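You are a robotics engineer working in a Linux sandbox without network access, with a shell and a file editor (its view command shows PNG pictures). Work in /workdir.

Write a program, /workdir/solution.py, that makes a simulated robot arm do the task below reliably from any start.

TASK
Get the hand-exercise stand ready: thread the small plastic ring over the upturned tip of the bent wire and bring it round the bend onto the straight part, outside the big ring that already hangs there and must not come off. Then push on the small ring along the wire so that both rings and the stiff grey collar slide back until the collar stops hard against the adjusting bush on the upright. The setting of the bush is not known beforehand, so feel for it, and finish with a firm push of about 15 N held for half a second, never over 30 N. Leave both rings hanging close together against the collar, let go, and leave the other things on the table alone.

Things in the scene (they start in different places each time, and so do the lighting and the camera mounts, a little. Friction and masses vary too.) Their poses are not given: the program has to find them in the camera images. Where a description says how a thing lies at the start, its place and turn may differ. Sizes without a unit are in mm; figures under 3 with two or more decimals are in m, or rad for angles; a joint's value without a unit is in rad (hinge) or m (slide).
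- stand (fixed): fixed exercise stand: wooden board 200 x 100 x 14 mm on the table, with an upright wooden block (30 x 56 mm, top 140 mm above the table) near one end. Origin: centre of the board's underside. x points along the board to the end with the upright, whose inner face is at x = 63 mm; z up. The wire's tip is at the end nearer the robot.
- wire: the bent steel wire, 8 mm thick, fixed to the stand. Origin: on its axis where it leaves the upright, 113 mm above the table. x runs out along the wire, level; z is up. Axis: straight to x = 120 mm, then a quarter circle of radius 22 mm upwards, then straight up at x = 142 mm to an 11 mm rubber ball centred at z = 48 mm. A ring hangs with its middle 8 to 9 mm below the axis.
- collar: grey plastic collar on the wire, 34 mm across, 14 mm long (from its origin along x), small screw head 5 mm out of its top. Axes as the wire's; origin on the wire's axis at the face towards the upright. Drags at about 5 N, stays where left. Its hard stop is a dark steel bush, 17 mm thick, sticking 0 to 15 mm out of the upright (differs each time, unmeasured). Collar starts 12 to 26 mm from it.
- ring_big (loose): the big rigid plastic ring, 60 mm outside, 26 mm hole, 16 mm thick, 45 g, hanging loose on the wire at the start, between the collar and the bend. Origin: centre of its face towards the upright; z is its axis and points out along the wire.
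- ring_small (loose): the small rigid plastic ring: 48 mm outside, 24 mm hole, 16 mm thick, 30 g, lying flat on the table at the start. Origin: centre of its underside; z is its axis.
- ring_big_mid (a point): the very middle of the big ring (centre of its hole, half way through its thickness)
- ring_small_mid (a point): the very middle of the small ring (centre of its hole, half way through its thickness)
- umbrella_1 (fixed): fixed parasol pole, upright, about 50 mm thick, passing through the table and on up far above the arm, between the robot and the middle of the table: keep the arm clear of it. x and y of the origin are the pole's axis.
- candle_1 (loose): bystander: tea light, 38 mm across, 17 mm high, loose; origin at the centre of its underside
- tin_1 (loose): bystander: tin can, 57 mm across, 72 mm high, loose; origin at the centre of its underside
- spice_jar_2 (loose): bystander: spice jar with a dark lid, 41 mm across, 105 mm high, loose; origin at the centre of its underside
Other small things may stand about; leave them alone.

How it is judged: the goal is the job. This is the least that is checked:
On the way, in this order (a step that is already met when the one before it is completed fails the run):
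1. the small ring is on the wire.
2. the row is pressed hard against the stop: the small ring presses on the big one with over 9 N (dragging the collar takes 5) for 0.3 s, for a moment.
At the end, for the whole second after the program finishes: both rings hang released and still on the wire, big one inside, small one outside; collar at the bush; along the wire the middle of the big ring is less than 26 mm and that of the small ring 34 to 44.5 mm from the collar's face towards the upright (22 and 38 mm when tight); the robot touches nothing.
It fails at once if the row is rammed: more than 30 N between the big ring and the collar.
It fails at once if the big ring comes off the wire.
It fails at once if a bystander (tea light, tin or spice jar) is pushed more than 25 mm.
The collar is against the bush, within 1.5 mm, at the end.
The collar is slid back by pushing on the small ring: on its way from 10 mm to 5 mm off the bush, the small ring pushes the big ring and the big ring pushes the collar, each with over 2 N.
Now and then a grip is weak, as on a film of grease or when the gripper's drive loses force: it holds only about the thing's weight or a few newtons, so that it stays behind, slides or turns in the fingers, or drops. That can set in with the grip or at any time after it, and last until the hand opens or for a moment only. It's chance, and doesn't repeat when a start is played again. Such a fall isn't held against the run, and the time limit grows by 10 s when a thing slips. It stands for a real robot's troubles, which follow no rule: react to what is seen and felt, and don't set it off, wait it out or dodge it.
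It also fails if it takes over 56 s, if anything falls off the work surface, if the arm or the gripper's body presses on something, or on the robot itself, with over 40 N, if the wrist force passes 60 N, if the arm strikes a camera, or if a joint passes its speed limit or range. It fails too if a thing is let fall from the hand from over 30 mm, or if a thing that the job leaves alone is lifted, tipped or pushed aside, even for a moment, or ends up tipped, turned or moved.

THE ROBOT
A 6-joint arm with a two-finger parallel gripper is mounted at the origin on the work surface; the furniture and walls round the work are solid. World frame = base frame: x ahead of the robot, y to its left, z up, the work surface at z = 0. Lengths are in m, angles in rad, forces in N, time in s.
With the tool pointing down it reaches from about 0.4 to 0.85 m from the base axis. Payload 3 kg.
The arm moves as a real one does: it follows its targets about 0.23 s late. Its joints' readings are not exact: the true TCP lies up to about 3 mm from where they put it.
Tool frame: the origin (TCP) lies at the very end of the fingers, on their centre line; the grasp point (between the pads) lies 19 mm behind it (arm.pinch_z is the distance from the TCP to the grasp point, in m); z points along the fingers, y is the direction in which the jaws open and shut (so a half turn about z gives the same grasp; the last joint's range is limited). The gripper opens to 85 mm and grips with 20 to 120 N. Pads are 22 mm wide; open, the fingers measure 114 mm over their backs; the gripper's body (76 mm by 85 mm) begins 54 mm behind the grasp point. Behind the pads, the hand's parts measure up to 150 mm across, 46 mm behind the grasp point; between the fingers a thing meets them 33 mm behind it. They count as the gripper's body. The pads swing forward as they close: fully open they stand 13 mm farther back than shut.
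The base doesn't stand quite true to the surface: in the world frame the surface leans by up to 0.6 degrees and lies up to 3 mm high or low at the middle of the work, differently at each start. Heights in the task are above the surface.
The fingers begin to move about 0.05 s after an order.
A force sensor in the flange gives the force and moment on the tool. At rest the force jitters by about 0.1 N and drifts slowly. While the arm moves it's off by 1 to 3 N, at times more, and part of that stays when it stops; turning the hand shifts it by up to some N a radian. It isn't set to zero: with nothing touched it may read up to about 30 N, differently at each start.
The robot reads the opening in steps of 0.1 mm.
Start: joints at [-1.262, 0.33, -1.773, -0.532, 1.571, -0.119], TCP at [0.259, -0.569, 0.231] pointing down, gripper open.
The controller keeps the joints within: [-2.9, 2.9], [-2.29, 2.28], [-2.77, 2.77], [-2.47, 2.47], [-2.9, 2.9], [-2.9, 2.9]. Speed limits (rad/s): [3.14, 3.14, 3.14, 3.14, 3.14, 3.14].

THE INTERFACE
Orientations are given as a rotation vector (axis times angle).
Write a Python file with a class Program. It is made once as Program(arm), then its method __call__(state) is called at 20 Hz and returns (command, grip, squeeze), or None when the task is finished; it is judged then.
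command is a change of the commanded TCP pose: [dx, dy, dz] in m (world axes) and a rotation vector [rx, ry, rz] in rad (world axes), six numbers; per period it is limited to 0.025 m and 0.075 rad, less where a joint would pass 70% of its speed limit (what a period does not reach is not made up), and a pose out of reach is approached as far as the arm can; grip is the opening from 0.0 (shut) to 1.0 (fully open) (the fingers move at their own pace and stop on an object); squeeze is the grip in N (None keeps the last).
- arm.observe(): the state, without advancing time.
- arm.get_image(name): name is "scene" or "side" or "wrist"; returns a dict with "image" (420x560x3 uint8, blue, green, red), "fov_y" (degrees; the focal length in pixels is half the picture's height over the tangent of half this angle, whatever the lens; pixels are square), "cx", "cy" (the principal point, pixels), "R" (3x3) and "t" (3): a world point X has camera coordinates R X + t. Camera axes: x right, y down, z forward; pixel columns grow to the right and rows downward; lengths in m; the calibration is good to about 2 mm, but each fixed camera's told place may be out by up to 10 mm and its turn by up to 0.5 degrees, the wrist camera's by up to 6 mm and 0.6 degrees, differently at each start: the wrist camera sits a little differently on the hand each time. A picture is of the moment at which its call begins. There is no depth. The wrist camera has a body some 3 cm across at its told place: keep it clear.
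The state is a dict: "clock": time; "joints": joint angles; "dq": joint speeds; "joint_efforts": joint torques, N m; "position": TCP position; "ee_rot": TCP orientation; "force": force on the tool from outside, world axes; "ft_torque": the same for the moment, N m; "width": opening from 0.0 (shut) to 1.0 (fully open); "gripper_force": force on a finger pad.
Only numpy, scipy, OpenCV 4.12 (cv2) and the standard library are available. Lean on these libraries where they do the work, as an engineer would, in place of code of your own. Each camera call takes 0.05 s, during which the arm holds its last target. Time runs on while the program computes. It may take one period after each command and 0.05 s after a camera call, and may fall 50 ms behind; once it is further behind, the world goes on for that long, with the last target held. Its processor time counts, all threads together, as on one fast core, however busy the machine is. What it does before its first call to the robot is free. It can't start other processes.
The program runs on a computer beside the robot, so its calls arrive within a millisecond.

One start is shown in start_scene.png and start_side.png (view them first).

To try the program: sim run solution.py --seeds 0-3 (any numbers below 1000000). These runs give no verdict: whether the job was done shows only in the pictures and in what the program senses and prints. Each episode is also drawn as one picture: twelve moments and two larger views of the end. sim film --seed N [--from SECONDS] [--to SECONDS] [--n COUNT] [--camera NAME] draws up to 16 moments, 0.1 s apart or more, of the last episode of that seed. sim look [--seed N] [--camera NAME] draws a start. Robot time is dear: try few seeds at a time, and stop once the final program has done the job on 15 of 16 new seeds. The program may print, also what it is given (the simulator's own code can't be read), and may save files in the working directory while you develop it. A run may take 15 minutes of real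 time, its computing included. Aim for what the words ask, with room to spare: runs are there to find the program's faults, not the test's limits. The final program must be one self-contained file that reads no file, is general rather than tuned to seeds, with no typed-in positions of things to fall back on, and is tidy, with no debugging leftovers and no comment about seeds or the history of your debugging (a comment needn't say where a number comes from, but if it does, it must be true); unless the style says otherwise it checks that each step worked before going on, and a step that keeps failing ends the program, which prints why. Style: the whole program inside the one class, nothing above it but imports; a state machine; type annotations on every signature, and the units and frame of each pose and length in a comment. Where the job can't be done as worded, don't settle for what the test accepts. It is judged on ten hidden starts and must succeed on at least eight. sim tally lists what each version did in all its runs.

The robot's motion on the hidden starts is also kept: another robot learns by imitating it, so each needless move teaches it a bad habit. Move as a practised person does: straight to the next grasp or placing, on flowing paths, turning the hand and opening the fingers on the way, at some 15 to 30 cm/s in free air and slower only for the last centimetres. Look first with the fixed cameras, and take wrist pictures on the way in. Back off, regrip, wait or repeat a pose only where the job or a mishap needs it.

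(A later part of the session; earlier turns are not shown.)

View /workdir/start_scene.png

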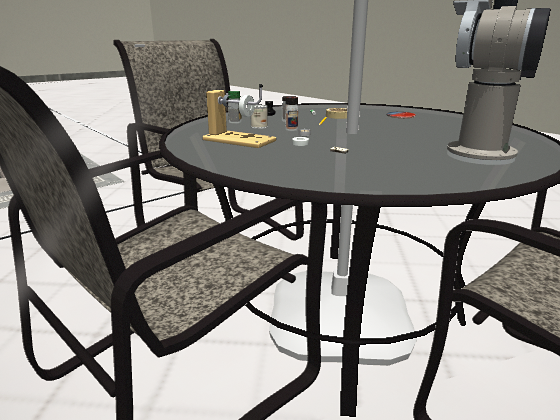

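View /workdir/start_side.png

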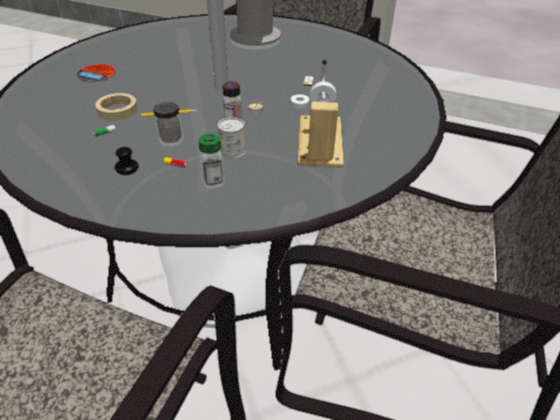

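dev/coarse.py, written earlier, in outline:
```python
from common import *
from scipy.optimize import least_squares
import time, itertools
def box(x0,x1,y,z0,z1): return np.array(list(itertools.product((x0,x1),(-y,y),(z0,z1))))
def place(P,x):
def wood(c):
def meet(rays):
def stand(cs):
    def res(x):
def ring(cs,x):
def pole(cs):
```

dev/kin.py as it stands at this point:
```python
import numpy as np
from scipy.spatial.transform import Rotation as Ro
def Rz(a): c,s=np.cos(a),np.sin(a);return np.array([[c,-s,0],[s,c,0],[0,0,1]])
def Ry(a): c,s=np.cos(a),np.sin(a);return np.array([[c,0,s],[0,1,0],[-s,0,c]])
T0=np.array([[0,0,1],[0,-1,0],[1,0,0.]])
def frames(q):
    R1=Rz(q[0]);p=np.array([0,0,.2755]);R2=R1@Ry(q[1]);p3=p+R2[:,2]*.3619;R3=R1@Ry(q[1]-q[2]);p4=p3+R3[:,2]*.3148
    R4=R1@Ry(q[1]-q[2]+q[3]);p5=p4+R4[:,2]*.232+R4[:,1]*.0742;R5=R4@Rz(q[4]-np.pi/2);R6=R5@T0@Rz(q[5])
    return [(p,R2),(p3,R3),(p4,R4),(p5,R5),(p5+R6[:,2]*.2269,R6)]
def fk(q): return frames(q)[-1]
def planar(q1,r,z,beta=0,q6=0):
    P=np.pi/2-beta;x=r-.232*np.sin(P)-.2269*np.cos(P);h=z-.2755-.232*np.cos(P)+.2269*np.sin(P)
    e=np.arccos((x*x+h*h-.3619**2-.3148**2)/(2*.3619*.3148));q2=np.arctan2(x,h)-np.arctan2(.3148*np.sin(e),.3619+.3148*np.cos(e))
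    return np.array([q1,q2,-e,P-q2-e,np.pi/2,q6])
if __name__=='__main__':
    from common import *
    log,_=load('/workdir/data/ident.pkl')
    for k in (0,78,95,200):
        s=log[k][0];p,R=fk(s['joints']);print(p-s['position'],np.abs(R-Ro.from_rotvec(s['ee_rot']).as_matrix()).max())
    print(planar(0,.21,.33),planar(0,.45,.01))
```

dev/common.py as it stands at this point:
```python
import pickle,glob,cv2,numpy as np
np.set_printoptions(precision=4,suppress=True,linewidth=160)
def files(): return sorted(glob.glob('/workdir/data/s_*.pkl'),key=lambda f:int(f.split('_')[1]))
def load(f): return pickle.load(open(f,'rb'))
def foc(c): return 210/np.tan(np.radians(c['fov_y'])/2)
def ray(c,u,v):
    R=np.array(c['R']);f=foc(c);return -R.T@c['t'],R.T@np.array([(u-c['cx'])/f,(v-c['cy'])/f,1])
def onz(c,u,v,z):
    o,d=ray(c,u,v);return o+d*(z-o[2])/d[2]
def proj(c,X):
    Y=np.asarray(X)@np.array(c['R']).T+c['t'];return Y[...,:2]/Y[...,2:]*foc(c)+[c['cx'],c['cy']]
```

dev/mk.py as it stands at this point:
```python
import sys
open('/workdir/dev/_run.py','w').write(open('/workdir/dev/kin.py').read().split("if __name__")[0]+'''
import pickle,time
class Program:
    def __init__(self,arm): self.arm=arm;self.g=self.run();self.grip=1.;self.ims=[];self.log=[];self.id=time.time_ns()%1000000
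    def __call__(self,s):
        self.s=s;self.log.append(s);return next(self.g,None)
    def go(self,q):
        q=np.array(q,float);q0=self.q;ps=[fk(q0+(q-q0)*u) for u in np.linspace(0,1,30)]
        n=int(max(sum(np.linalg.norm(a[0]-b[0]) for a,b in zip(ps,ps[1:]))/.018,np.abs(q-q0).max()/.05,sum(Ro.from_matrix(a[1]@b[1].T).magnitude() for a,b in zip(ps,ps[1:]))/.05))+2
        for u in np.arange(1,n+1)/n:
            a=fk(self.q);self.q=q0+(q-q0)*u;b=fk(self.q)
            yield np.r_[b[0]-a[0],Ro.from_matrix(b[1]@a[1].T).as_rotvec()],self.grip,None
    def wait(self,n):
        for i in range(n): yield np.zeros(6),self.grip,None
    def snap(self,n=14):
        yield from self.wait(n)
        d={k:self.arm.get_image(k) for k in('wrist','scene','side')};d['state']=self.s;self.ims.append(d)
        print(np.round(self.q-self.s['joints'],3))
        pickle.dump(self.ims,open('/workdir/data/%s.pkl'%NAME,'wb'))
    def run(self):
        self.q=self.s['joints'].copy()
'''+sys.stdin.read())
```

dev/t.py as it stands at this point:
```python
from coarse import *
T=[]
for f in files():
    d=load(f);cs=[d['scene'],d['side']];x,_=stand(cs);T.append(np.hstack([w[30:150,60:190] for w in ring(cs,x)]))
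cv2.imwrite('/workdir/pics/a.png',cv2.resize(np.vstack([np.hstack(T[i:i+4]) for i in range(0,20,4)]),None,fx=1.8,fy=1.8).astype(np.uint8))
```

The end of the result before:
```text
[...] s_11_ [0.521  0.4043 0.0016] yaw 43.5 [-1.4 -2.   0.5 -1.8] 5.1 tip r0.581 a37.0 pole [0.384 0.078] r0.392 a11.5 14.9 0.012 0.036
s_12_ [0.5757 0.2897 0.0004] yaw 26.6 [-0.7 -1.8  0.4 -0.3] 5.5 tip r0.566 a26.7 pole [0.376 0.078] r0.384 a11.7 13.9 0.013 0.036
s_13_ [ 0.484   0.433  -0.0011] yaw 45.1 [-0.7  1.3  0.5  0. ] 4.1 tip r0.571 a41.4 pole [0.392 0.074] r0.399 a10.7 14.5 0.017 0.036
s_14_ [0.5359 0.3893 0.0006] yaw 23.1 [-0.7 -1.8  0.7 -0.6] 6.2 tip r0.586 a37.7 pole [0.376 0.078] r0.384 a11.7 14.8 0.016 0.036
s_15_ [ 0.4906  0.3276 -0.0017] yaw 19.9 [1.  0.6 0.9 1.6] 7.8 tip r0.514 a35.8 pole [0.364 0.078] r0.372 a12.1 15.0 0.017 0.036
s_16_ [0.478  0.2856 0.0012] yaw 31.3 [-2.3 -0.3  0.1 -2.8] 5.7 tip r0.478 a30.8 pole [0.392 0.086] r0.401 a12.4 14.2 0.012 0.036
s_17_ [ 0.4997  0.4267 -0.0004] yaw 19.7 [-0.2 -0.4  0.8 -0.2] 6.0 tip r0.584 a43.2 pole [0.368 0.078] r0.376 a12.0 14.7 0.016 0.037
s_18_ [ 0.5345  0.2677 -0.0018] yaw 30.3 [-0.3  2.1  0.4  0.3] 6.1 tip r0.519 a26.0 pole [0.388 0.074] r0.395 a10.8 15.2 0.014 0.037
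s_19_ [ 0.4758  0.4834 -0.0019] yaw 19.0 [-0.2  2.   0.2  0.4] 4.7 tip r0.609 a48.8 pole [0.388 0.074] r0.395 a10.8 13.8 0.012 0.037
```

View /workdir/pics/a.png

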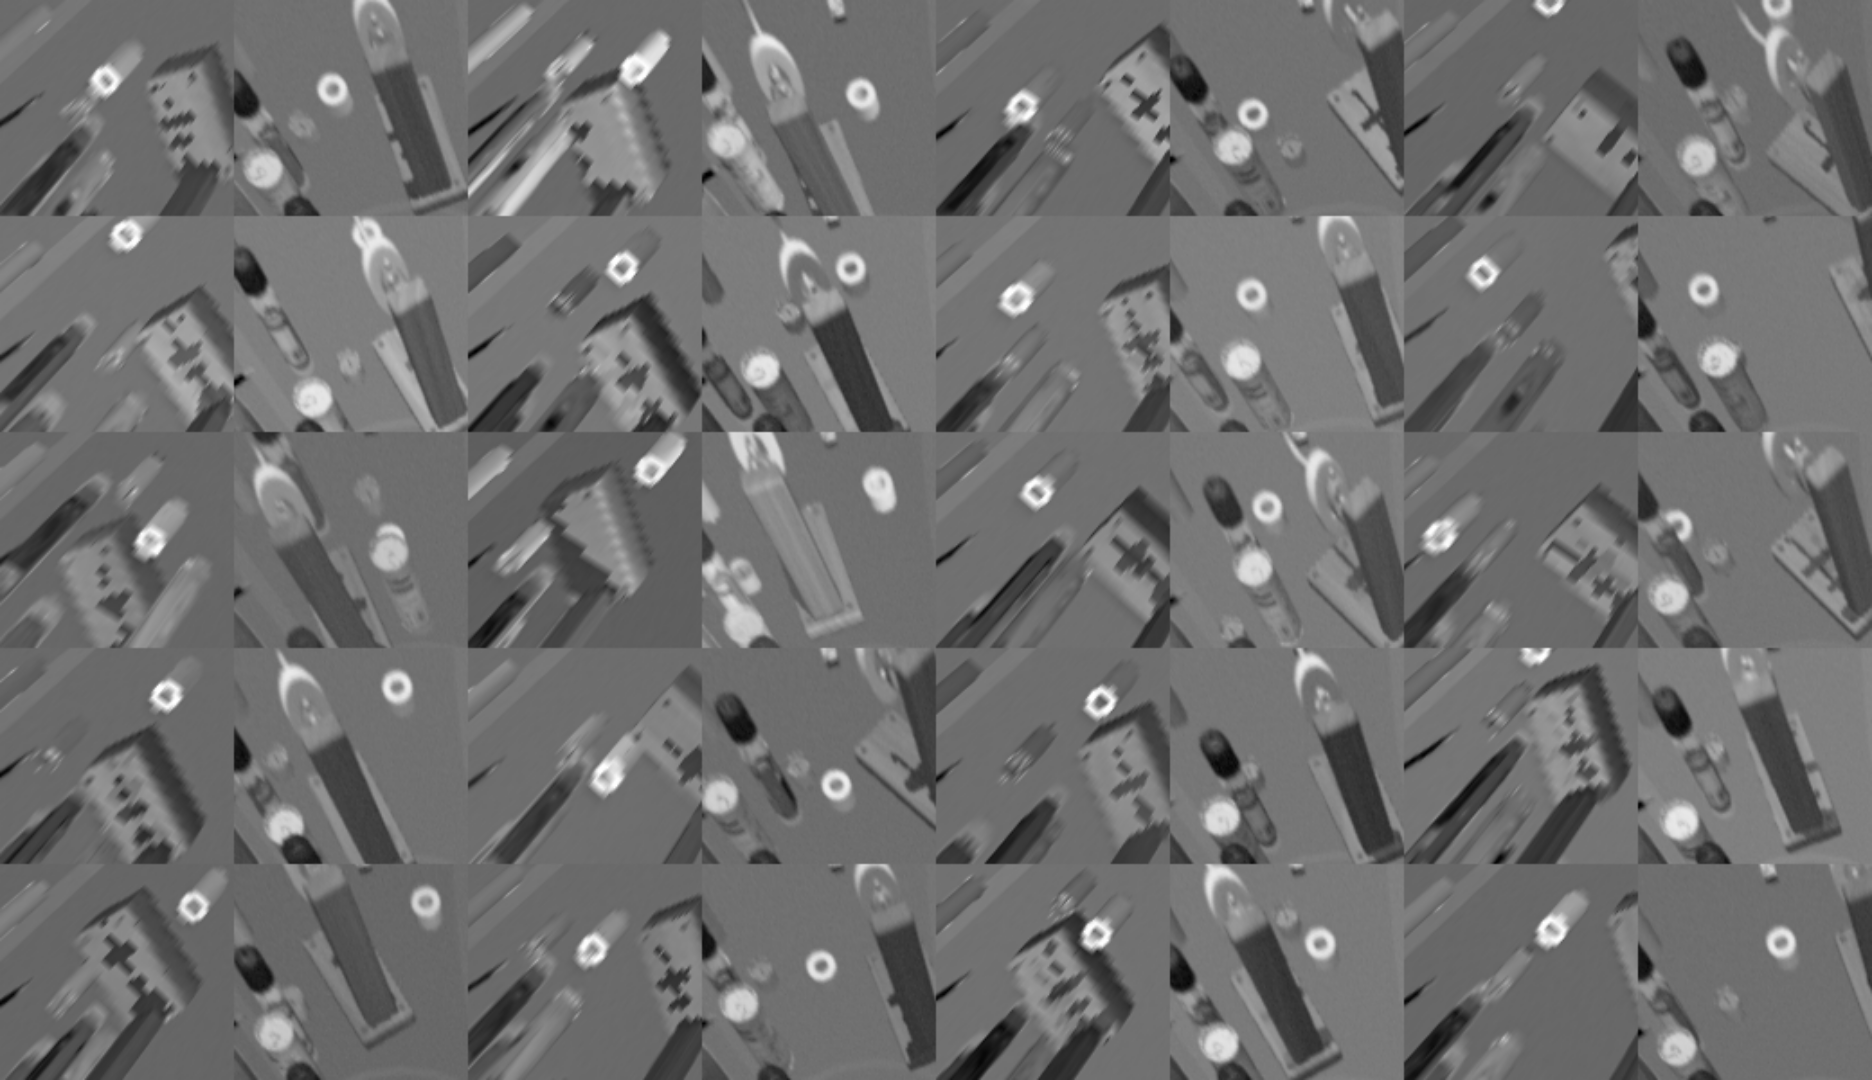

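```bash
cd /workdir/dev; cat >> kin.py <<'E'
def ik(p,R):
    w=p-.2269*R[:,2];q1=np.arctan2(w[1],w[0])-np.arcsin(.0742/np.hypot(*w[:2]))
    M=Rz(-q1)@R;w=Rz(-q1)@w;z=M[:,2];P=np.arctan2(-z[2],z[0]);q5=np.arccos(-z[1])
    q6R=(Ry(P)@Rz(q5-np.pi/2)@T0).T@M;q6=np.arctan2(q6R[1,0],q6R[0,0])
    x=w[0]-.232*np.sin(P);h=w[2]-.2755-.232*np.cos(P)
    e=np.arccos((x*x+h*h-.3619**2-.3148**2)/(2*.3619*.3148));q2=np.arctan2(x,h)-np.arctan2(.3148*np.sin(e),.3619+.3148*np.cos(e))
    return np.array([q1,q2,-e,P-q2-e,q5,q6])
def clear(q,pole):
    F=frames(q);l=Rz(-q[0])@np.r_[pole,0];r=lambda i:(Rz(-q[0])@F[i][0])[0]
    def rect(x0,x1,y0,y1): return np.hypot(max(x0-l[0],l[0]-x1,0),max(y0-l[1],l[1]-y1,0))-.023
    return min(rect(r(1)-.06,r(1)+.06,-.06,.15),rect(r(2)-.048,r(2)+.048,-.065,.13),rect(min(r(2),r(3)),max(r(2),r(3))+.04,.034,.114))
def tool(yaw,beta=0,gam=0):
    Rx=Ro.from_rotvec([-gam,0,0]).as_matrix()
    return Rz(yaw)@Rx@Ry(-beta)@np.diag([-1,1,-1.])
E
cat > c2.py <<'E'
from coarse import *
def ring2(cs,x):
    W=ring(cs,x);u,v=np.mgrid[-12:13,-12:13]*.003;rr=np.hypot(u,v);a=(rr>.014)&(rr<.022);b=(rr>.028)&(rr<.036);h=rr<.008
    S=[]
    for w in W:
        f=lambda m:cv2.filter2D(w,-1,(m/m.sum()).astype(np.float32))
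        S.append(np.maximum(f(a)-.7*f(b)-.3*f(h),0))
    k=np.ones((9,9),np.uint8);T=S[0]+cv2.dilate(S[1],k)*.7
    i=np.unravel_index(T.argmax(),T.shape);T2=T.copy();T2[max(0,i[0]-15):i[0]+15,max(0,i[1]-15):i[1]+15]=0
    return np.array([.2,-.1])+np.array(i)*.003,T[i],T2.max(),S[0][i]
if __name__=='__main__':
  from kin import *
  print(ik(*fk(np.array([.3,.5,-2,-1,1.2,.4]))),fk(planar(0,.5,.1))[1],tool(0))
  L=[]
  for f in files():
    d=load(f);cs=[d['scene'],d['side']];x,_=stand(cs);p,s,s2,s0=ring2(cs,x);po,_=pole(cs)
    if po[1]>.1: po=np.array([.38,.08])
    L.append((x,p,po))
    W=lambda a,z:place(np.array([[.063-a,0,.113+z]]),x)[0]
    c=lambda P,b=0,g=0:int(1000*clear(ik(P,tool(x[3],np.radians(b),np.radians(g))),po))
    print(f[14:19],p,'%.0f %.0f %.0f'%(s,s2,s0),'r%.3f a%.1f'%(np.hypot(*p),np.degrees(np.arctan2(p[1],p[0]))),'loc',(Rz(-x[3])@np.r_[p-x[:2],0])[:2],'pick',c(np.r_[p,0]),c(np.r_[p,.2]),'thr',c(W(.142,.06)),c(W(.142,.06),12),'x100',c(W(.1,0),15),c(W(.1,0),25),'end',[c(W(.055,0),15,g) for g in(0,10,20,30)],'q4',[round(float(ik(W(.128,0),tool(x[3],np.radians(b)))[3]),2) for b in (25,35,45)])
  pickle.dump(L,open('/workdir/data/lay.pkl','wb'))
E
python3 c2.py
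```

```text
[ 0.3  0.5 -2.  -1.   1.2  0.4] [[ 1.  0. -0.]
 [ 0. -1.  0.]
 [-0.  0. -1.]] [[-1.  0.  0.]
 [ 0.  1.  0.]
 [ 0.  0. -1.]]
s_0_3 [0.425 0.254] 157 45 91 r0.495 a30.9 loc [-0.1381 -0.0742] pick 40 40 thr 32 38 x100 33 36 end [30, 52, 73, 92] q4 [-1.95, -2.31, -2.61]
s_1_6 [0.404 0.359] 98 72 88 r0.540 a41.6 loc [-0.1267  0.1388] pick 61 61 thr -8 34 x100 0 25 end [-23, -10, 13, 34] q4 [-1.97, -2.35, -2.65]
s_2_1 [0.467 0.221] 172 52 101 r0.517 a25.3 loc [-0.1389 -0.1603] pick 38 38 thr 59 61 x100 59 59 end [59, 82, 103, 122] q4 [-1.94, -2.31, -2.61]
s_3_3 [0.29 0.32] 164 49 108 r0.432 a47.8 loc [-0.2374  0.1544] pick 96 131 thr 9 -2 x100 5 -4 end [15, 36, 57, 77] q4 [-1.77, -2.11, -2.4]
s_4_4 [0.32 0.29] 138 44 97 r0.432 a42.2 loc [-0.2528  0.0087] pick 68 123 thr 22 24 x100 22 24 end [21, 44, 65, 85] q4 [-1.85, -2.2, -2.5]
s_5_6 [0.374 0.335] 179 47 110 r0.502 a41.9 loc [-0.1884  0.0924] pick 78 78 thr -8 8 x100 -9 0 end [-7, 16, 39, 59] q4 [-1.87, -2.23, -2.52]
s_6_8 [0.428 0.212] 158 52 98 r0.478 a26.4 loc [-0.1613 -0.1711] pick 52 52 thr 68 76 x100 71 78 end [64, 85, 107, 128] q4 [-1.81, -2.15, -2.43]
s_7_8 [0.383 0.212] 110 55 99 r0.438 a29.0 loc [-0.1096 -0.2618] pick 46 64 thr 132 146 x100 137 148 end [125, 146, 160, 171] q4 [-1.72, -2.02, -2.29]
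s_8_4 [0.473 0.329] 118 47 91 r0.576 a34.8 loc [-0.0665  0.1092] pick 15 15 thr -1 34 x100 7 31 end [-23, -23, -6, 15] q4 [-1.98, -2.36, -2.67]
s_9_7 [0.353 0.383] 115 48 97 r0.521 a47.3 loc [-0.0943  0.1706] pick 103 103 thr 69 72 x100 73 50 end [32, 29, 38, 56] q4 [-2.24, -2.67, -2.97]
s_10_ [0.392 0.248] 120 48 98 r0.464 a32.3 loc [-0.2171 -0.0046] pick 52 82 thr 25 17 x100 22 16 end [30, 51, 72, 92] q4 [-1.84, -2.19, -2.49]
s_11_ [0.461 0.14 ] 113 51 81 r0.482 a16.9 loc [-0.2254 -0.1504] pick -12 -12 thr 34 32 x100 31 28 end [38, 61, 83, 103] q4 [-1.89, -2.25, -2.55]
s_12_ [0.368 0.356] 184 44 116 r0.512 a44.1 loc [-0.156   0.1523] pick 72 72 thr -18 24 x100 -9 14 end [-23, -11, 11, 33] q4 [-1.95, -2.33, -2.63]
s_13_ [0.506 0.308] 154 47 82 r0.592 a31.3 loc [-0.0729 -0.1039] pick 4 4 thr 69 67 x100 67 64 end [72, 95, 116, 136] q4 [-1.93, -2.3, -2.61]
s_14_ [0.38  0.353] 134 55 125 r0.519 a42.9 loc [-0.1577  0.0279] pick 65 65 thr 35 39 x100 36 39 end [33, 55, 75, 96] q4 [-1.88, -2.24, -2.53]
s_15_ [0.29  0.299] 110 55 97 r0.417 a45.9 loc [-0.1984  0.0413] pick 69 119 thr 25 60 x100 32 40 end [8, 33, 55, 75] q4 [-2.12, -2.51, -2.81]
s_16_ [0.359 0.401] 160 50 104 r0.538 a48.2 loc [-0.0418  0.1604] pick 99 99 thr 77 69 x100 74 61 end [47, 47, 56, 71] q4 [-2.26, -2.7, -3.01]
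s_17_ [0.431 0.287] 108 58 97 r0.518 a33.7 loc [-0.1118 -0.1084] pick 20 20 thr 64 73 x100 67 74 end [60, 81, 103, 120] q4 [-1.85, -2.2, -2.49]
s_18_ [0.407 0.344] 176 51 119 r0.533 a40.2 loc [-0.0716  0.1302] pick 59 59 thr 39 50 x100 49 49 end [2, 2, 19, 41] q4 [-2.1, -2.5, -2.81]
s_19_ [0.404 0.323] 144 51 83 r0.517 a38.6 loc [-0.1202 -0.1282] pick 57 57 thr 115 126 x100 118 127 end [110, 133, 150, 163] q4 [-1.75, -2.07, -2.35]
```

```bash
cd /workdir/dev; sed -i 's/np.diag(\[-1,1,-1.\])/np.diag([1,-1,-1.])/' kin.py; python3 - <<'E'
s=open('kin.py').read();a=s.index("if __name__");b=s.index("def ik");open('kin.py','w').write(s[:a]+s[b:])
from common import *
L=load('/workdir/data/lay.pkl')
pickle.dump([(load(f)['scene']['t'],l,i) for i,(f,l) in enumerate(zip(files(),L))],open('/workdir/data/lay2.pkl','wb'))
E
python3 mk.py <<'E'
        global NAME
        t=self.arm.get_image('scene')['t']
        _,(x,p,po),i=min(pickle.load(open('/workdir/data/lay2.pkl','rb')),key=lambda l:np.abs(l[0]-t).sum());NAME='w%d'%i
        yield from self.snap(0)
        az=np.arctan2(p[1],p[0]);tip=x[:3]+Rz(x[3])@[-.079,0,.161]
        yield from self.go(planar(-.4,.21,.33))
        yield from self.go(planar(.25,.21,.33))
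        yield from self.go(planar(.42,.33,.33,.35))
        yield from self.snap(3)
        yield from self.go(ik(np.r_[p*.85+[-.01,.03],.27],tool(az,.3)))
        yield from self.snap(3)
        yield from self.go(ik(np.r_[p+[-.01,.03],.21],tool(az,0,.1)))
        yield from self.snap(3)
        if i==0:
            self.grip=.78
            yield from self.go(ik(np.r_[p,.08],tool(az)))
            yield from self.snap(3)
            yield from self.go(ik(np.r_[p,.22],tool(az)))
        self.grip=.56
        yield from self.go(ik(tip+Rz(x[3])@[-.06,0,.06],tool(x[3],.2,.25)))
        yield from self.snap(5)
        yield from self.go(ik(tip+Rz(x[3])@[-.01,0,.03],tool(x[3],.2,.25)))
        yield from self.snap(5)
        if i==0:
            self.grip=.32
            yield from self.go(planar(1.,.6,.3))
            yield from self.go(planar(1.6,.8,.22,q6=-.87))
            yield from self.snap()
            yield from self.go(planar(1.6,.8,.22,q6=.7))
            yield from self.snap()
E
cd ..; sim run dev/_run.py --seeds 0,8,10 | grep -v '\[.*\]$'; cat > dev/t.py <<'E'
from common import *
R=[]
for n in (0,11,8):
    d=load(f'/workdir/data/w{n}.pkl');T=[x['wrist']['image'] for x in d[:7]];T+=[T[0]*0]*2
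    R+=[np.hstack(T[:4]),np.hstack(T[4:8])]
cv2.imwrite('/workdir/pics/a.png',cv2.resize(np.vstack(R),None,fx=.8,fy=.8,interpolation=cv2.INTER_AREA))
from kin import *
T=[]
for d in load('/workdir/data/w0.pkl')[-2:]:
    c=d['scene'];p,R=fk(d['state']['joints']);u=proj(c,p).astype(int);b=np.array([u[0]-70,0]);k=6
    im=cv2.resize(c['image'][:130,b[0]:b[0]+140],None,fx=k,fy=k,interpolation=cv2.INTER_CUBIC);im=(255*(im/255.)**.6).astype(np.uint8)
    for z in np.arange(0,.11,.01):
        for y in np.arange(-.06,.061,.01):
            ax=R[:,len(T)==0] if 0 else R[:,1-len(T)]
            cv2.circle(im,tuple(((proj(c,p-R[:,2]*z+ax*y)-b+.5)*k).astype(int)),2,(0,0,255),-1)
    T.append(im)
cv2.imwrite('/workdir/pics/b.png',np.hstack(T))
E
cd dev; python3 t.py
```

View /workdir/pics/a.png

View /workdir/pics/b.png

```text
seed 0: ran (15.85 s)
  peaks (forces smoothed over 0.04 s; joint_speed as a share of its limit): {'wrist_N': 2.19, 'joint_speed': 0.3}
  printed:
seed 8: stopped at 4.58 s: the arm or the gripper's body pressed on something with over 40 N (gripper body on umbrella_1_c0) (4.58 s)
  peaks (forces smoothed over 0.04 s; joint_speed as a share of its limit): {'wrist_N': 55.89, 'joint_speed': 0.3}
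  printed:
seed 10: ran (9.0 s)
  peaks (forces smoothed over 0.04 s; joint_speed as a share of its limit): {'wrist_N': 2.17, 'joint_speed': 0.3}
  printed:
seed 0 drawn, picture: /workdir/pics/film_26_0.png
seed 8 drawn, picture: /workdir/pics/film_26_8.png
seed 10 drawn, picture: /workdir/pics/film_26_10.png
3 run
Traceback (most recent call last):
  File "/workdir/dev/t.py", line 5, in <module>
    R+=[np.hstack(T[:4]),np.hstack(T[4:8])]
                         ~~~~~~~~~^^^^^^^^
ValueError: need at least one array to concatenate
```

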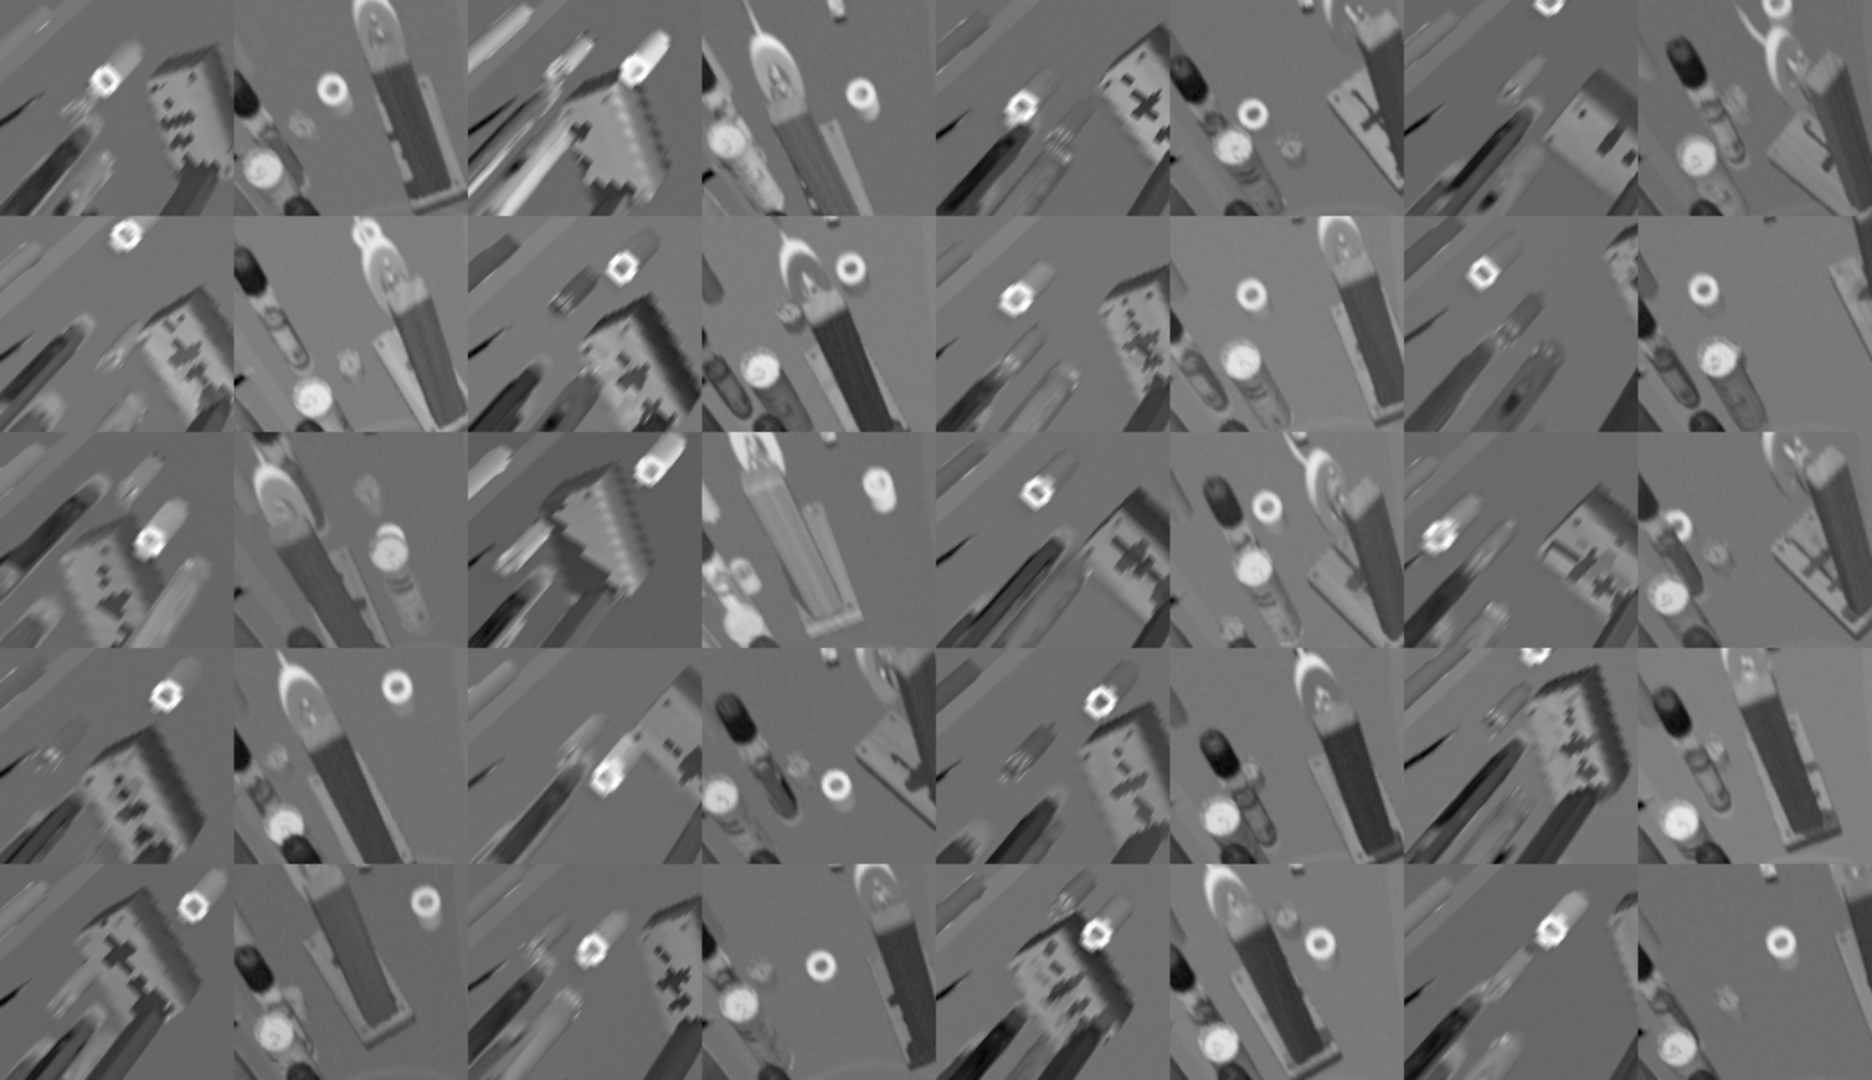

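```text
The path /workdir/pics/b.png does not exist. Please provide a valid path.
```

```bash
cd /workdir/dev; sed -i 's/T+=\[T\[0\]\*0\]\*2/T+=[T[0]*0]*8/' t.py; python3 t.py
```

View /workdir/pics/a.png

View /workdir/pics/b.png

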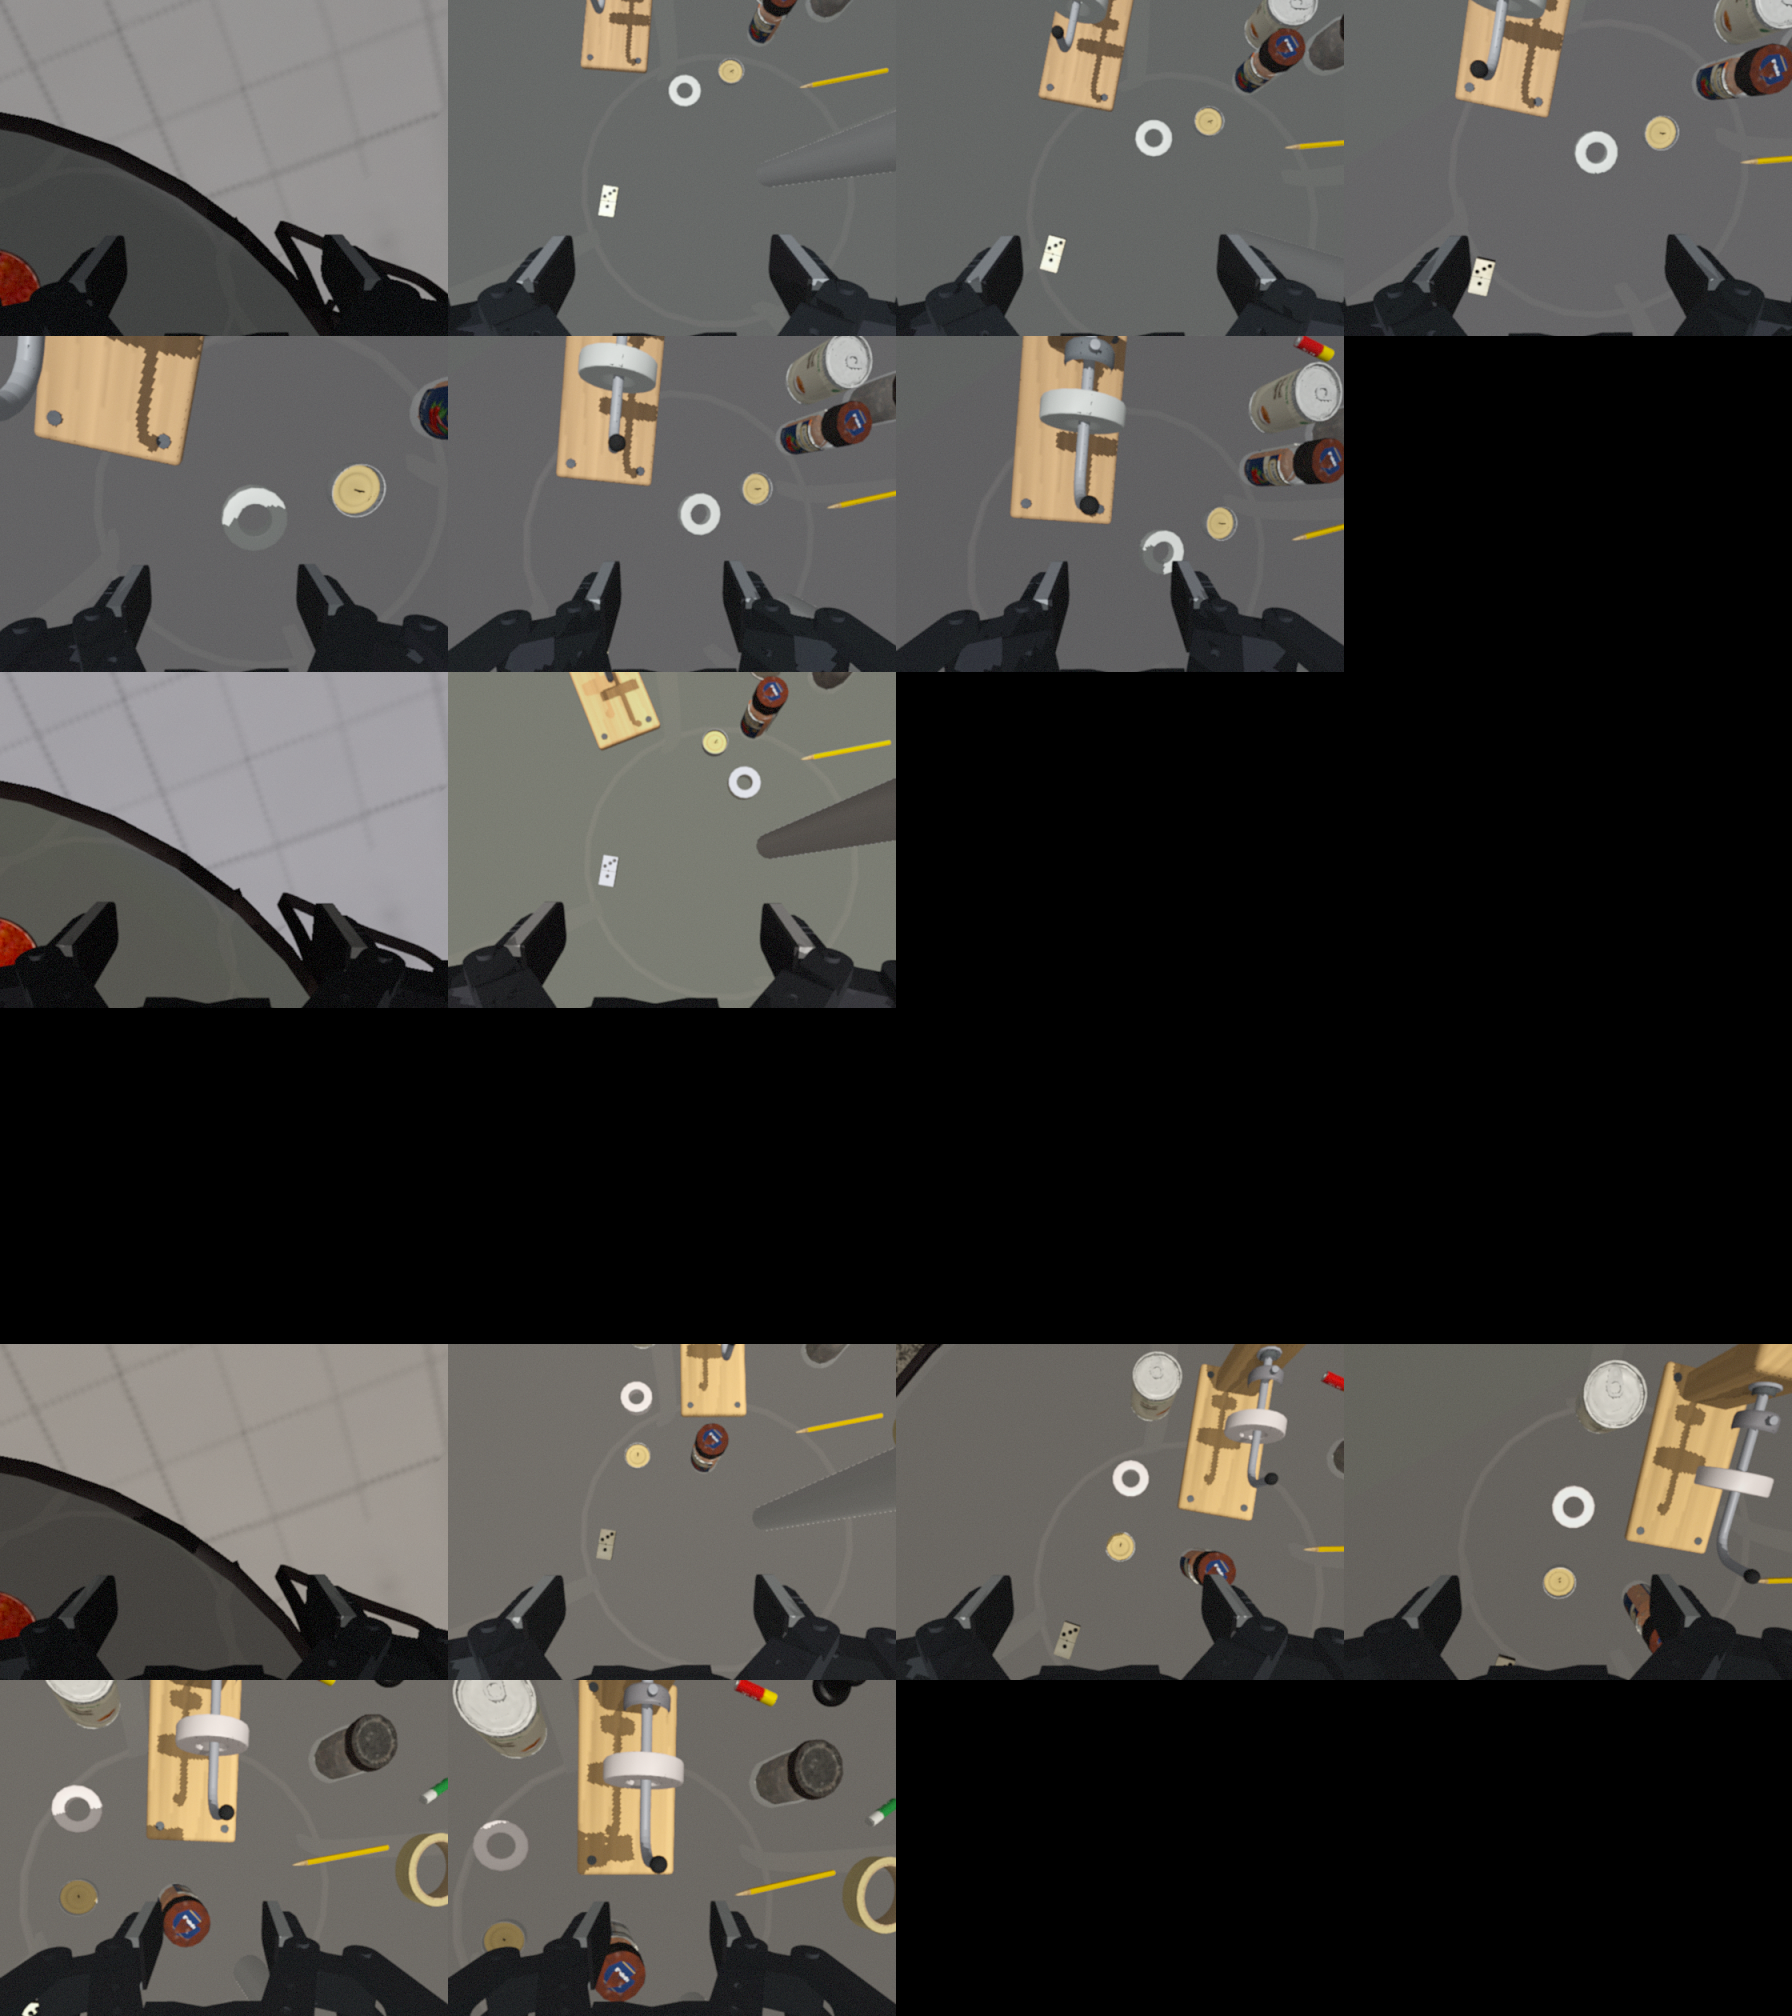

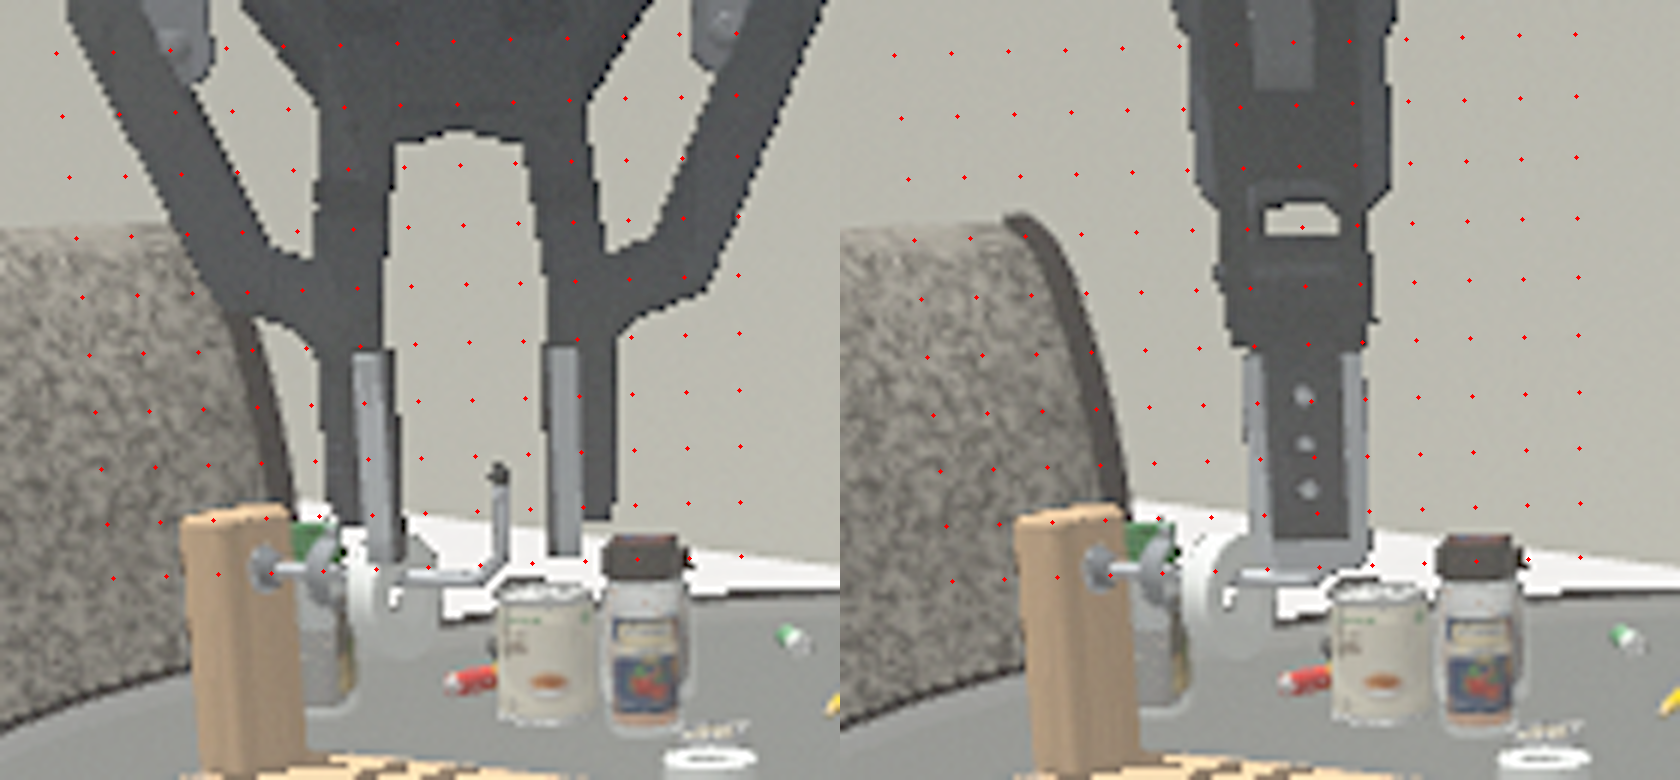

